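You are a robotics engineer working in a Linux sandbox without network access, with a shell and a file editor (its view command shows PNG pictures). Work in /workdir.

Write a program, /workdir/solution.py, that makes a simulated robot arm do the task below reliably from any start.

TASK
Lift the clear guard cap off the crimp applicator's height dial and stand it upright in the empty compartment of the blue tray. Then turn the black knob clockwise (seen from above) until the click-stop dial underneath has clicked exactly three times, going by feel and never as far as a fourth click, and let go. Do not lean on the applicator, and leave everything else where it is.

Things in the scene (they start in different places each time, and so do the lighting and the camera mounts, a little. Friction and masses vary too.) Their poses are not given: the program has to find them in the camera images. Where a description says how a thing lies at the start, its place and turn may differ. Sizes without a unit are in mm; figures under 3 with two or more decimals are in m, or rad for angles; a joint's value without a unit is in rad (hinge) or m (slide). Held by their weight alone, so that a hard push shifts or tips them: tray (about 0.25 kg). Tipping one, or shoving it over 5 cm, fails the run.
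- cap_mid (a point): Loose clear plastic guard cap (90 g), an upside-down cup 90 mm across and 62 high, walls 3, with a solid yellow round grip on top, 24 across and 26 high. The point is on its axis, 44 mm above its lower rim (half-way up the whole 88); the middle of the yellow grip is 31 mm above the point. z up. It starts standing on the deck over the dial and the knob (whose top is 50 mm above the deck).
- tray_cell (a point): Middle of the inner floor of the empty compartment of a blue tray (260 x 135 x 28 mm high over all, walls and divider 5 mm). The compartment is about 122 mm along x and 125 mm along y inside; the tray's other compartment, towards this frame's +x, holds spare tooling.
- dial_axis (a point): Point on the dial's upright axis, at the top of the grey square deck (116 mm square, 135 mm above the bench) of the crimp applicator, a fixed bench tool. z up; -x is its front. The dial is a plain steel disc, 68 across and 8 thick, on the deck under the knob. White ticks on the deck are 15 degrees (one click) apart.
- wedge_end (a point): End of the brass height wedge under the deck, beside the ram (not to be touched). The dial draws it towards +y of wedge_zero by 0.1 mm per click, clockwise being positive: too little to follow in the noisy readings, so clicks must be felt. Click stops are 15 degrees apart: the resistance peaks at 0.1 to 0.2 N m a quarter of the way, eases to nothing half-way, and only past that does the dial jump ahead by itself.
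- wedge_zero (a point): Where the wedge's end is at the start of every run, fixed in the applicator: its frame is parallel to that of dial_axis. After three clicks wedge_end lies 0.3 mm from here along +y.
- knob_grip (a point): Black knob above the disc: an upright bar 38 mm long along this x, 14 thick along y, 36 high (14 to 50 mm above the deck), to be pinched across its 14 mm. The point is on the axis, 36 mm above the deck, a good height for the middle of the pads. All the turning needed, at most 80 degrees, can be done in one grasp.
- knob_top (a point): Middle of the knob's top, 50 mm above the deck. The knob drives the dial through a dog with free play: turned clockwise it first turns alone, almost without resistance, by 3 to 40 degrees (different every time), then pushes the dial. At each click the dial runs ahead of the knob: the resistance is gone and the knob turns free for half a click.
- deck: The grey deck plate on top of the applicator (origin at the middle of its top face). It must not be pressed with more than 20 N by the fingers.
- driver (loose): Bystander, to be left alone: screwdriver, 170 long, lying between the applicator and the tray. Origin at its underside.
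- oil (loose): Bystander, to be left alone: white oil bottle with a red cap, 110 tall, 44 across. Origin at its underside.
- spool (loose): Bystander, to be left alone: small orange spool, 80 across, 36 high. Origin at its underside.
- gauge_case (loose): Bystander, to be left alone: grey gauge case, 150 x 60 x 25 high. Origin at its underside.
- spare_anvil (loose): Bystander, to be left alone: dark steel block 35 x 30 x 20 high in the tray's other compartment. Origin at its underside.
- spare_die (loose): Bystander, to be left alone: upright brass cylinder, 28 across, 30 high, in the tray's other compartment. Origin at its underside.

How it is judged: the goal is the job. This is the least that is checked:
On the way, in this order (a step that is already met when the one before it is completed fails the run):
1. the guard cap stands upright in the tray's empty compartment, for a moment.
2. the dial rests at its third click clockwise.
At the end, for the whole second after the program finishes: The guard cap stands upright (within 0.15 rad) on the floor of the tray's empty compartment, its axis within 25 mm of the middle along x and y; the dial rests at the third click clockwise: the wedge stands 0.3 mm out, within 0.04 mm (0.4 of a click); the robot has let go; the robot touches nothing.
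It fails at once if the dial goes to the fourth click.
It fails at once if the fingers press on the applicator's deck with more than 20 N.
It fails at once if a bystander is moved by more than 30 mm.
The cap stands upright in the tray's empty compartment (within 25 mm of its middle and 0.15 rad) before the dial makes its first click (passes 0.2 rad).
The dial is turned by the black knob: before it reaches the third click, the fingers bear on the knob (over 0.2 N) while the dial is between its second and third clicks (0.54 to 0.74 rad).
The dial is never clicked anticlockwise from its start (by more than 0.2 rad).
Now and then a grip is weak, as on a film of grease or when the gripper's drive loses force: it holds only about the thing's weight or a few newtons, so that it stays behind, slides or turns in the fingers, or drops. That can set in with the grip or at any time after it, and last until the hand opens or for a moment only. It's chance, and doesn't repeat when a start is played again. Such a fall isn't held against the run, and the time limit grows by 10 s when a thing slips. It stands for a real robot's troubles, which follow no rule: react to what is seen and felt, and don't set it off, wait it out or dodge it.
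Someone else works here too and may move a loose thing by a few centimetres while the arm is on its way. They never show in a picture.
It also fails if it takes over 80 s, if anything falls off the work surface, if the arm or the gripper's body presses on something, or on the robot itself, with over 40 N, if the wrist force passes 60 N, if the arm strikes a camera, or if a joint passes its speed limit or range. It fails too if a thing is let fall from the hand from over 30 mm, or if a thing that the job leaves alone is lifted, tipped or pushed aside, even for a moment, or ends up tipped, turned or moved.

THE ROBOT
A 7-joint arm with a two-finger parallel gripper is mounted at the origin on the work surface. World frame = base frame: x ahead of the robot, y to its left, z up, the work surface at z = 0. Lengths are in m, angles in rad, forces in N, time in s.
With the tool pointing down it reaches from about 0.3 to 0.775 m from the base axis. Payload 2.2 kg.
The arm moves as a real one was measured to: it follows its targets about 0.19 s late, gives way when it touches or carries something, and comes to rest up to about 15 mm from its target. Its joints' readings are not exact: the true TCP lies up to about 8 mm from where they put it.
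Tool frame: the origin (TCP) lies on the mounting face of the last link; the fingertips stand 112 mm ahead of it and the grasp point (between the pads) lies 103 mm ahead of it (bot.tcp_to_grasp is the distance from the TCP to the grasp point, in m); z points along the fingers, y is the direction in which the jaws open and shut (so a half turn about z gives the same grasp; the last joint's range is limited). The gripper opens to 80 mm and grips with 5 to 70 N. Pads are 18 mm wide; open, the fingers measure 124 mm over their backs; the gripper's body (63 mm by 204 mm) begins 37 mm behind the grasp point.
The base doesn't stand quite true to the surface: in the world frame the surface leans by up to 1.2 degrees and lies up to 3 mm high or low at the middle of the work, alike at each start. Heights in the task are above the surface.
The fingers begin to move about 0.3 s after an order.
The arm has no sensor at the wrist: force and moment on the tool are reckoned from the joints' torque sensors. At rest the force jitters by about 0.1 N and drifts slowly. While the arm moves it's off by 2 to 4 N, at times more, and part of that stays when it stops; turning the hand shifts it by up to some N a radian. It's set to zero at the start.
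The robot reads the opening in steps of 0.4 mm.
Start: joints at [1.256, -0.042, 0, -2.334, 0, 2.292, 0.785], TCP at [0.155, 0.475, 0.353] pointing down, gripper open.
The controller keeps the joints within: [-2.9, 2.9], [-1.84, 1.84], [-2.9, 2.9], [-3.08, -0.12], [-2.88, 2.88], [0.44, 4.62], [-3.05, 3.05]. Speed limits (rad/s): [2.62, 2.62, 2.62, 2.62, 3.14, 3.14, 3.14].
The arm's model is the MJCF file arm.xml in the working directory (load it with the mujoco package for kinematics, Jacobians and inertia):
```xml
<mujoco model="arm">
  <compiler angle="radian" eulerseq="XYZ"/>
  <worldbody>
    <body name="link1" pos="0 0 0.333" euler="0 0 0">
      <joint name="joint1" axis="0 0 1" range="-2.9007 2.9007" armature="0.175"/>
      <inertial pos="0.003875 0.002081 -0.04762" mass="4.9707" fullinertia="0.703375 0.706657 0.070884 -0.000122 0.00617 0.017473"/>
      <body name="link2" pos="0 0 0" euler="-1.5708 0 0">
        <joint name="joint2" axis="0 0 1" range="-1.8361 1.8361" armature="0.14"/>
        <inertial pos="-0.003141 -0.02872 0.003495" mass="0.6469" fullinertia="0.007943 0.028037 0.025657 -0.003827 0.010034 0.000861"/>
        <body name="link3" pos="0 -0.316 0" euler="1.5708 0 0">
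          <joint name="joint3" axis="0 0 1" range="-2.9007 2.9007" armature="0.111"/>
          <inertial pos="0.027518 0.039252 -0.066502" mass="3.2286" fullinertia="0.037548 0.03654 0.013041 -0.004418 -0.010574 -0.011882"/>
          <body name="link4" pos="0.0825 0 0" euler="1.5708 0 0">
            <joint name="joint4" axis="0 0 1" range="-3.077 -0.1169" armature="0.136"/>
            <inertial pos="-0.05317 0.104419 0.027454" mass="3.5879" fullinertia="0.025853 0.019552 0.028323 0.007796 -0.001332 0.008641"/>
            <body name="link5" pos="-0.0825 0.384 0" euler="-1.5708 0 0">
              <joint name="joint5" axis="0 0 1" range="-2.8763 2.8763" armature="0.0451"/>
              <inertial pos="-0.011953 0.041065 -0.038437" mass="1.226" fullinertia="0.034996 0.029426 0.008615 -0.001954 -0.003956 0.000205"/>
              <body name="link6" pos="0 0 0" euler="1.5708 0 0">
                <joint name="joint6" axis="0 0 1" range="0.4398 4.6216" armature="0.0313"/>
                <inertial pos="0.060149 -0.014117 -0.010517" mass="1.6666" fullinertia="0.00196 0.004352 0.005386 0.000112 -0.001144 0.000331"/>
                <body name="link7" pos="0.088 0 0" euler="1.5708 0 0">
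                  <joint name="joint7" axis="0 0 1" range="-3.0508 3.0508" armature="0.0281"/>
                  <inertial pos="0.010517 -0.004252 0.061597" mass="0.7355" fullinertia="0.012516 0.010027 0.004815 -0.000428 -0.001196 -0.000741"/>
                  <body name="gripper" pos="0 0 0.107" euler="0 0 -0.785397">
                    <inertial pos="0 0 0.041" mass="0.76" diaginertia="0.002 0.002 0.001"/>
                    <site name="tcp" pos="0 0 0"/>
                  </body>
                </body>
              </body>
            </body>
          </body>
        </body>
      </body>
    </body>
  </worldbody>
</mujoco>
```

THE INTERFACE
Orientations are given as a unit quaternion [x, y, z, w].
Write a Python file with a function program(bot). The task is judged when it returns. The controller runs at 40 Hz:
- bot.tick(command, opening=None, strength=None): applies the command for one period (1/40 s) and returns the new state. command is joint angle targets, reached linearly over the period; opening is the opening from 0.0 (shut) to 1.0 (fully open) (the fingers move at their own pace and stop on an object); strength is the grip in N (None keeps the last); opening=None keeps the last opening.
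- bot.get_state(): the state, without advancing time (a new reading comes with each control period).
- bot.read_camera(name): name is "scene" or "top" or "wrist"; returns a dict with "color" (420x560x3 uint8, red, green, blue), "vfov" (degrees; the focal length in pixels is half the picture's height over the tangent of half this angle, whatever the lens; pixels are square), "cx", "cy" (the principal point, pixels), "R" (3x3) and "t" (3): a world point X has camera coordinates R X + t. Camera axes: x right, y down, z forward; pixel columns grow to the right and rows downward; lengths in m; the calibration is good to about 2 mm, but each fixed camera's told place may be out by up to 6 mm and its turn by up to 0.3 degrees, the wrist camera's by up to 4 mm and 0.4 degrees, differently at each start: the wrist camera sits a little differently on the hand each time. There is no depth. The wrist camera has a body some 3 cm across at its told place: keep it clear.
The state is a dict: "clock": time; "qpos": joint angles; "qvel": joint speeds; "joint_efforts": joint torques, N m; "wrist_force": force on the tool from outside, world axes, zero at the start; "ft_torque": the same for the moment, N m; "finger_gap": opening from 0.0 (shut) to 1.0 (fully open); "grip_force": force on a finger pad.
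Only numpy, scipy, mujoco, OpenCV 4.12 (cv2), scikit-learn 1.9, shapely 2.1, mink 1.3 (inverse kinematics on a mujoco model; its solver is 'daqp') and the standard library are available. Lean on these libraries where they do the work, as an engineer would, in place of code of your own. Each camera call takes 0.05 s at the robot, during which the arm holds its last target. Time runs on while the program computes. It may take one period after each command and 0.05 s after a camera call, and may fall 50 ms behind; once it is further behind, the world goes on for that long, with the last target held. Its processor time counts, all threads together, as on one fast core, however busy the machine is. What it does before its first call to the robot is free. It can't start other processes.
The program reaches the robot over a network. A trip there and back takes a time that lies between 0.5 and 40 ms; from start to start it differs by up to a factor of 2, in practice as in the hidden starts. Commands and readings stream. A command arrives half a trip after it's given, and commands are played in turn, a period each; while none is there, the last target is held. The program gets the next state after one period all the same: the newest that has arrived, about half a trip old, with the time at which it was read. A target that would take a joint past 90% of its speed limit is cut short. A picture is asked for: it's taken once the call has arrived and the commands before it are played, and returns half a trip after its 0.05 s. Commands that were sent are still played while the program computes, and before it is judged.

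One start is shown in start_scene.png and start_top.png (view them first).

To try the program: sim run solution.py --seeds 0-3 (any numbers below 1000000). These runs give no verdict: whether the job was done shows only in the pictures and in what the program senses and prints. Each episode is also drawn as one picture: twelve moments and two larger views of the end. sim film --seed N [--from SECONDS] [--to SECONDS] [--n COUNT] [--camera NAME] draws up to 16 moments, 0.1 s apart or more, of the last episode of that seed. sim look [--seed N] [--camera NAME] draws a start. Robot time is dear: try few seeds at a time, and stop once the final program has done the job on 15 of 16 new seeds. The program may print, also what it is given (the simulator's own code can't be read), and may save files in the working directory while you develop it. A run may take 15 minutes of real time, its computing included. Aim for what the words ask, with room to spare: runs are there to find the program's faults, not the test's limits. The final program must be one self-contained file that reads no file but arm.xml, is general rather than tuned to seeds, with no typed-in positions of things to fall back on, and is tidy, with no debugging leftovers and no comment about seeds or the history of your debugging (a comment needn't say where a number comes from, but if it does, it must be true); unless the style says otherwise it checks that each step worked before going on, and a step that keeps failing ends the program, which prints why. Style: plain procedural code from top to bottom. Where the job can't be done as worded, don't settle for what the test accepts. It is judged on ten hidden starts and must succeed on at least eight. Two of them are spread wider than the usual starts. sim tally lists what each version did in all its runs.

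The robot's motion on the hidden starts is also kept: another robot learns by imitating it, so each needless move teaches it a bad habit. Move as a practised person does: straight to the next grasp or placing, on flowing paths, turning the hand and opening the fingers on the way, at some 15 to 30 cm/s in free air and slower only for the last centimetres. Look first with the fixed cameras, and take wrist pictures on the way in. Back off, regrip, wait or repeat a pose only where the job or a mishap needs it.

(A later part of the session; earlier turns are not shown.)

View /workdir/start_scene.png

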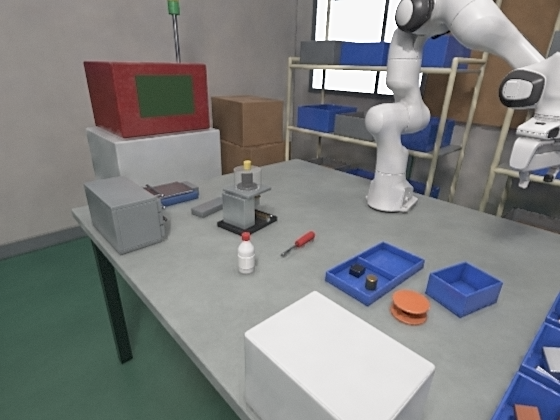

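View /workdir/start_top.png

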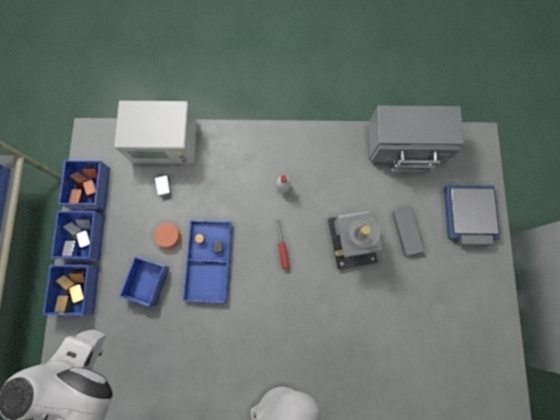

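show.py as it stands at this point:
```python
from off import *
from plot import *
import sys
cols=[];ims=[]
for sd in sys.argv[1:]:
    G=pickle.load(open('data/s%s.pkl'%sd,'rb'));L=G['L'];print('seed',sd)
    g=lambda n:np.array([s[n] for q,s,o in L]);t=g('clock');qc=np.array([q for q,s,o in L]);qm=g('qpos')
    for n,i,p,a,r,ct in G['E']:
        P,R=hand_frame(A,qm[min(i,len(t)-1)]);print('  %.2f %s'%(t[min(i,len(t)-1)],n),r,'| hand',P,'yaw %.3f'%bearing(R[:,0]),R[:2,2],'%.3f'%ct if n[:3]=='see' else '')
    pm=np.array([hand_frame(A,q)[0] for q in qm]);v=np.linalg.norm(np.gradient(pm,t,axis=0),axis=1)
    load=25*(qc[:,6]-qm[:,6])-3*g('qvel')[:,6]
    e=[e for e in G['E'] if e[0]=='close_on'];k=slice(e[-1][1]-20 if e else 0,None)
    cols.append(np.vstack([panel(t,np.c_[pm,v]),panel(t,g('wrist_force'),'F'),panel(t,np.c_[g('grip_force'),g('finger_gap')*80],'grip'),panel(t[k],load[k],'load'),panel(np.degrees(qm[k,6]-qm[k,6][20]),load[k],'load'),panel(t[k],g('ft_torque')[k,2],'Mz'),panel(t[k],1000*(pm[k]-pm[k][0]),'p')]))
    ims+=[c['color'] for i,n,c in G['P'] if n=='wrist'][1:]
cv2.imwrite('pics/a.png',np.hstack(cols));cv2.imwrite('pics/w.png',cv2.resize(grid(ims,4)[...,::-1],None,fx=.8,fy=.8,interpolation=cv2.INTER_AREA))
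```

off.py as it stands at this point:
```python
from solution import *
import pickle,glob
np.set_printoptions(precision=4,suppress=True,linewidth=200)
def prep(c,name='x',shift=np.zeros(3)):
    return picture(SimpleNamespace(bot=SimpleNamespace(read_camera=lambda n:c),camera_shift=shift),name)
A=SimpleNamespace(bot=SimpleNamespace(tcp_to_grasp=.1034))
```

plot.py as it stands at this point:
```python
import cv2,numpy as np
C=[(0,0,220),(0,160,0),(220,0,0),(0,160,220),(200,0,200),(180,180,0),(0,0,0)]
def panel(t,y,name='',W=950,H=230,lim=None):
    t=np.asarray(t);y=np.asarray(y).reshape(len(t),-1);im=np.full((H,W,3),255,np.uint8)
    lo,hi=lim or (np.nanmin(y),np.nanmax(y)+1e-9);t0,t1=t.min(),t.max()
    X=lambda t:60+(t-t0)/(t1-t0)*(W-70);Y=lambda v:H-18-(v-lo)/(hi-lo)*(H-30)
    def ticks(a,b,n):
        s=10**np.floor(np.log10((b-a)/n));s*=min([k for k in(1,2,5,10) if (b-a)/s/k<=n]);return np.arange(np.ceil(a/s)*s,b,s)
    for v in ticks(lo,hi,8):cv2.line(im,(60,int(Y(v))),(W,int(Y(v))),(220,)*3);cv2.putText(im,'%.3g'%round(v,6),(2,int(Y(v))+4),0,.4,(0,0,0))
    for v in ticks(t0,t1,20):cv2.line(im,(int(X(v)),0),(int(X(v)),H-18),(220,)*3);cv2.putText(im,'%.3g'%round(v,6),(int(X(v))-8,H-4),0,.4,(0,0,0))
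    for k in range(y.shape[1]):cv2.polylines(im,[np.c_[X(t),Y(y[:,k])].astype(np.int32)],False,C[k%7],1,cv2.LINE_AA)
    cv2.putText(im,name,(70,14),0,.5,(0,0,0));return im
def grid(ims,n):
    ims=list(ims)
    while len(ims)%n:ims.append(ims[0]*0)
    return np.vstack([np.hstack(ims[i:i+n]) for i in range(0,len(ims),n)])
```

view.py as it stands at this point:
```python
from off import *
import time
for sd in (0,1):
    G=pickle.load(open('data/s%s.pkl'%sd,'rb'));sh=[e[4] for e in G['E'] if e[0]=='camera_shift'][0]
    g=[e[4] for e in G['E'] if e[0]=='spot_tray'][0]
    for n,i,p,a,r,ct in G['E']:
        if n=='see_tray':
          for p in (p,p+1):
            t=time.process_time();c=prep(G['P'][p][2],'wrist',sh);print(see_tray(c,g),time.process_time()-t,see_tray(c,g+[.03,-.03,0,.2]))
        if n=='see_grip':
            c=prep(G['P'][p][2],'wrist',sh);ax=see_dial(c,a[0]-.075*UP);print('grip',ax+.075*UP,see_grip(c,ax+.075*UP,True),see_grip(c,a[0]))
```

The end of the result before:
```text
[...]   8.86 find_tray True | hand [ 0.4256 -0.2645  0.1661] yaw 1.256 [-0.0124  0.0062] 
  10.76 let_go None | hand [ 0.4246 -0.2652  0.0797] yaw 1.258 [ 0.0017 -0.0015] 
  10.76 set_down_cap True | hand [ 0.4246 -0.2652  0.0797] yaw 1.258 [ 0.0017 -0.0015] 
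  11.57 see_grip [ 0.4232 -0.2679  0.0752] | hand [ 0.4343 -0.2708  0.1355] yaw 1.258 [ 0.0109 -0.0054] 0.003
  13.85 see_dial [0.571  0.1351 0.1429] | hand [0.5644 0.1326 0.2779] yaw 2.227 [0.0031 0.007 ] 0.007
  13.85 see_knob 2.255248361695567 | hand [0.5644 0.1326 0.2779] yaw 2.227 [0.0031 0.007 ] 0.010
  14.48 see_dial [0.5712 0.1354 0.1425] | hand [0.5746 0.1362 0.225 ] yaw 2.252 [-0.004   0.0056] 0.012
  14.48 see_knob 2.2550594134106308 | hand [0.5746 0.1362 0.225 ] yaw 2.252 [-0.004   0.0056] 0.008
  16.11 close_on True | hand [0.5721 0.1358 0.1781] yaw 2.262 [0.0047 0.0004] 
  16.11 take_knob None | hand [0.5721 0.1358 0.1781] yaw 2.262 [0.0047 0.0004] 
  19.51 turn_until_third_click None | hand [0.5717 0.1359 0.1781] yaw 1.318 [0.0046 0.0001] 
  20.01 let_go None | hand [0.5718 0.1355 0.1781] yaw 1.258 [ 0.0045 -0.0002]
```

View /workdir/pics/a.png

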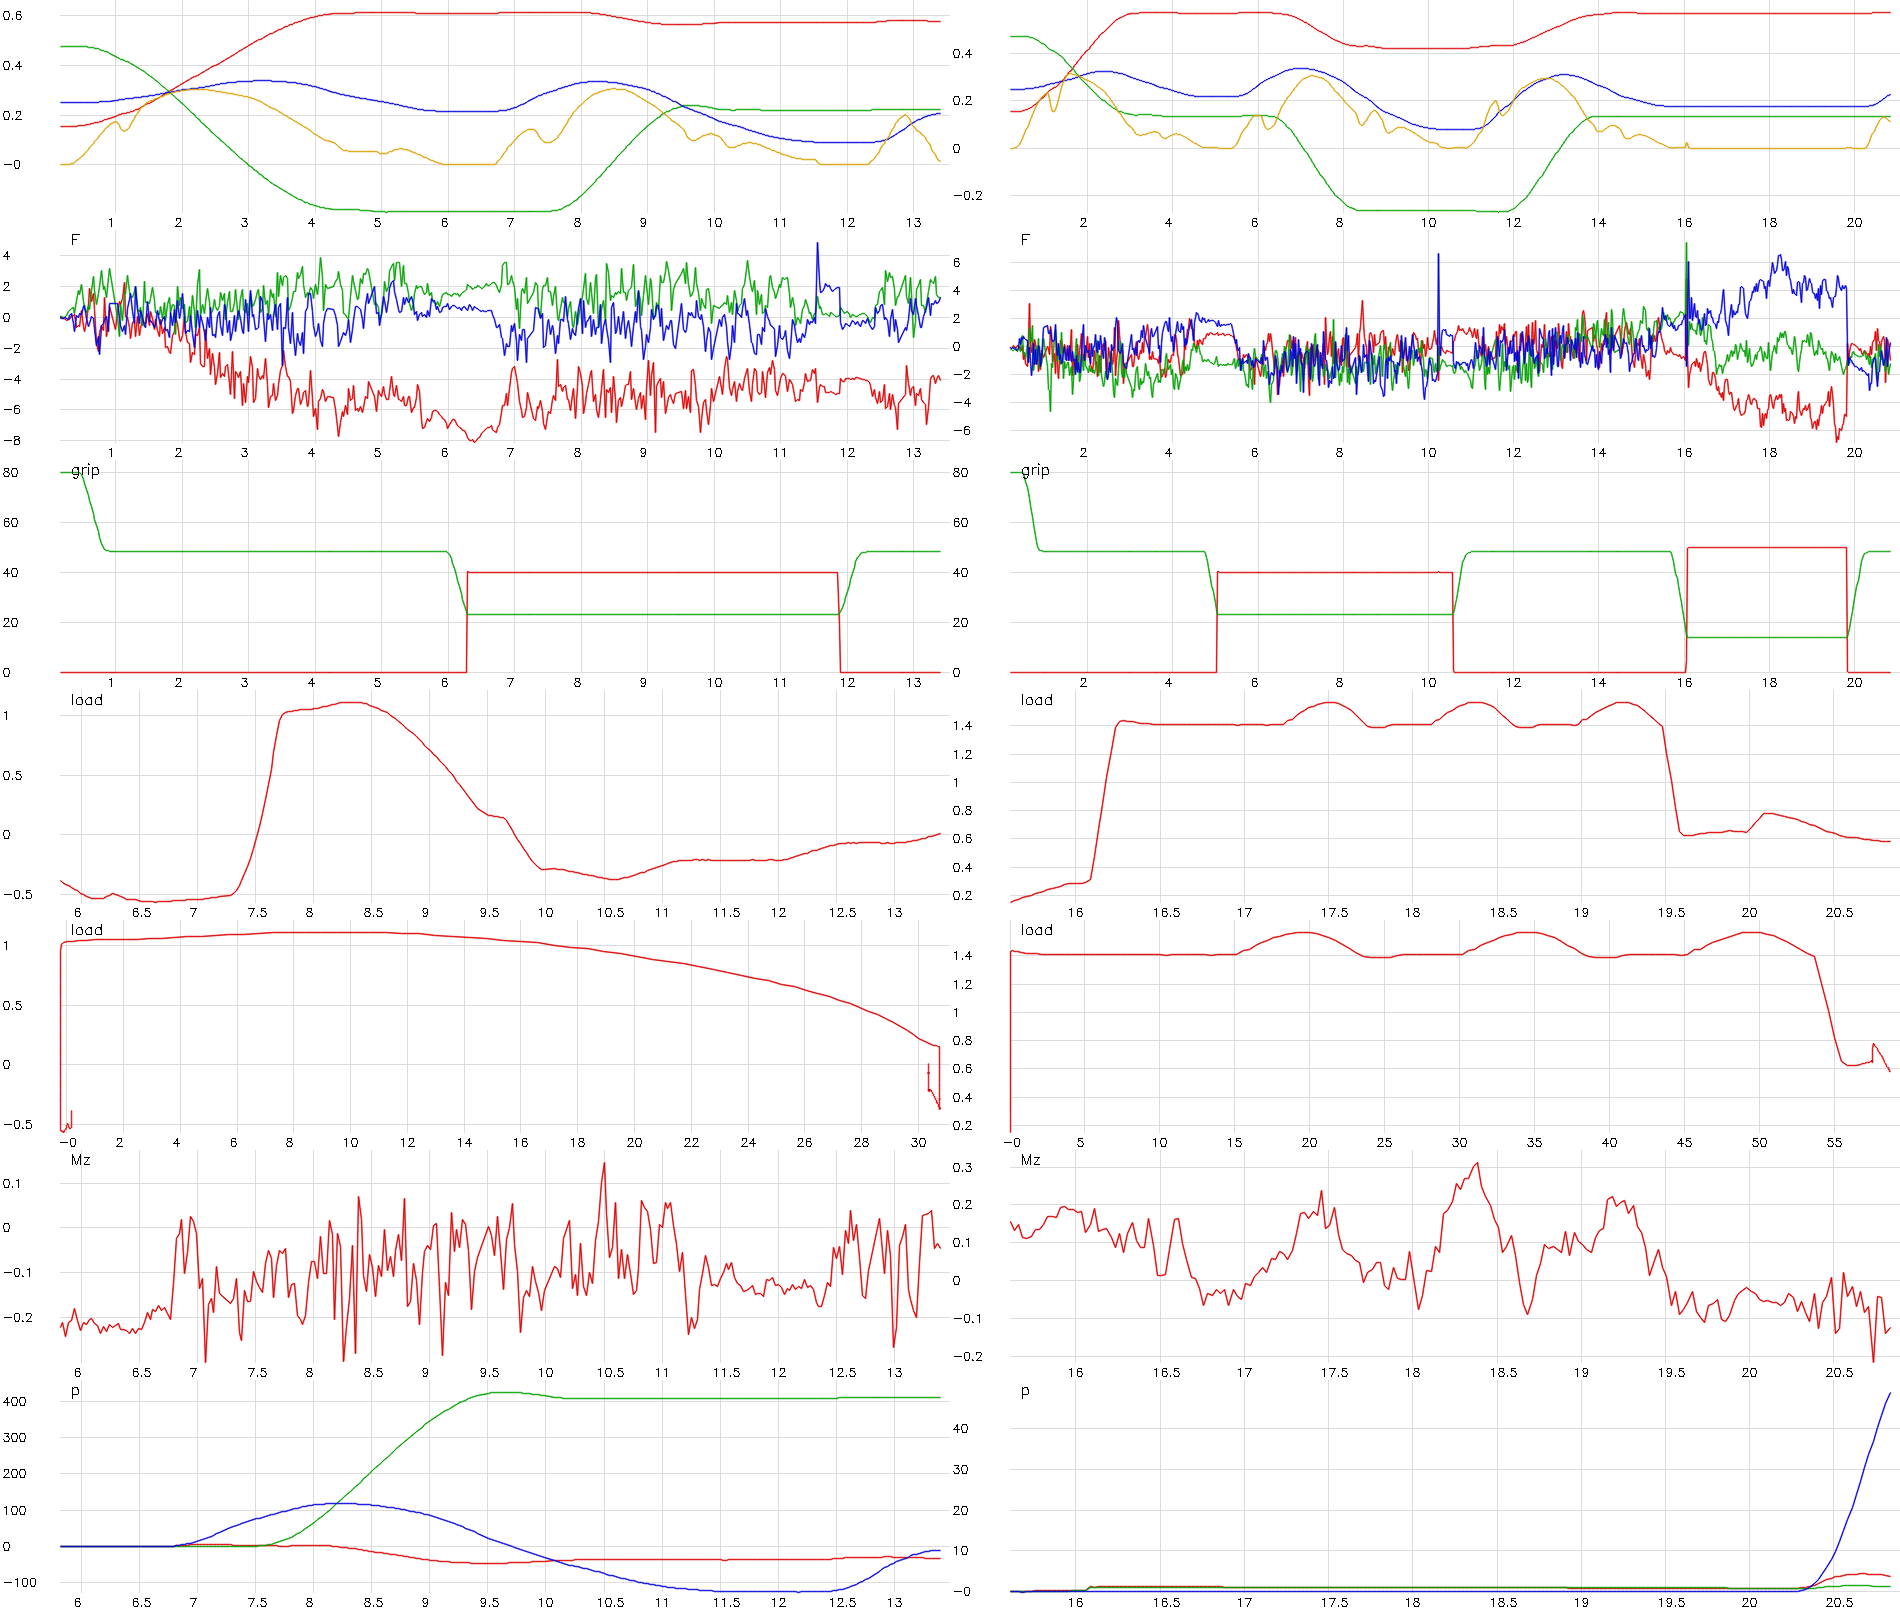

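```bash
cd /workdir; python show.py 3 4 | grep -E "seed|knob|close|turn"; cat > view.py <<'E'
from off import *
from plot import *
ims=[]
for sd in (1,2,3,4):
    G=pickle.load(open('data/s%s.pkl'%sd,'rb'));sh=[e[4] for e in G['E'] if e[0]=='camera_shift'][0]
    for n,i,p,a,r,ct in [e for e in G['E'] if e[0]=='see_grip'][1:]:
        c=prep(G['P'][p][2],'wrist',sh);im=c['color'].copy()
        cv2.drawContours(im,outlines(cv2.medianBlur(cv2.inRange(c["hsv"], *YELLOW), 3)),-1,(255,0,0));ims.append(im)
cv2.imwrite('pics/w.png',grid(ims,3)[...,::-1])
E
python view.py
```

View /workdir/pics/a.png

View /workdir/pics/w.png

```text
seed 3
  5.94 close_on True | hand [ 0.5492 -0.1312  0.2156] yaw -0.227 [-0.0006 -0.0022] 
  6.91 see_knob 3.0092690447851185 | hand [ 0.5524 -0.1319  0.268 ] yaw -0.227 [ 0.0139 -0.0048] 0.008
  14.58 see_knob 3.0075206970093045 | hand [ 0.5429 -0.1255  0.2756] yaw -0.154 [-0.0058  0.0004] 0.007
  15.21 see_knob 3.013645461694136 | hand [ 0.5525 -0.1294  0.2214] yaw -0.139 [-0.005  -0.0004] 0.008
  16.83 close_on True | hand [ 0.5506 -0.1302  0.1748] yaw -0.127 [-0.0007 -0.002 ] 
  16.83 take_knob None | hand [ 0.5506 -0.1302  0.1748] yaw -0.127 [-0.0007 -0.002 ] 
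seed 4
  5.42 close_on True | hand [0.6589 0.1136 0.2213] yaw 0.177 [ 0.0003 -0.0021] 
  6.38 see_knob 2.4694184335185345 | hand [0.6611 0.1144 0.2738] yaw 0.176 [0.0168 0.0033] 0.008
  14.17 see_knob 2.477075403013651 | hand [0.6503 0.1102 0.2781] yaw 2.449 [0.0132 0.0109] 0.012
  14.78 see_knob 2.4772426867715347 | hand [0.6592 0.1113 0.2292] yaw 2.474 [-0.006   0.0067] 0.008
  16.41 close_on True | hand [0.6592 0.112  0.1807] yaw 2.485 [0.009  0.0002] 
  16.41 take_knob None | hand [0.6592 0.112  0.1807] yaw 2.485 [0.009  0.0002] 
  20.63 turn_until_third_click None | hand [0.6583 0.1117 0.1806] yaw 1.291 [ 0.0079 -0.0001]
```

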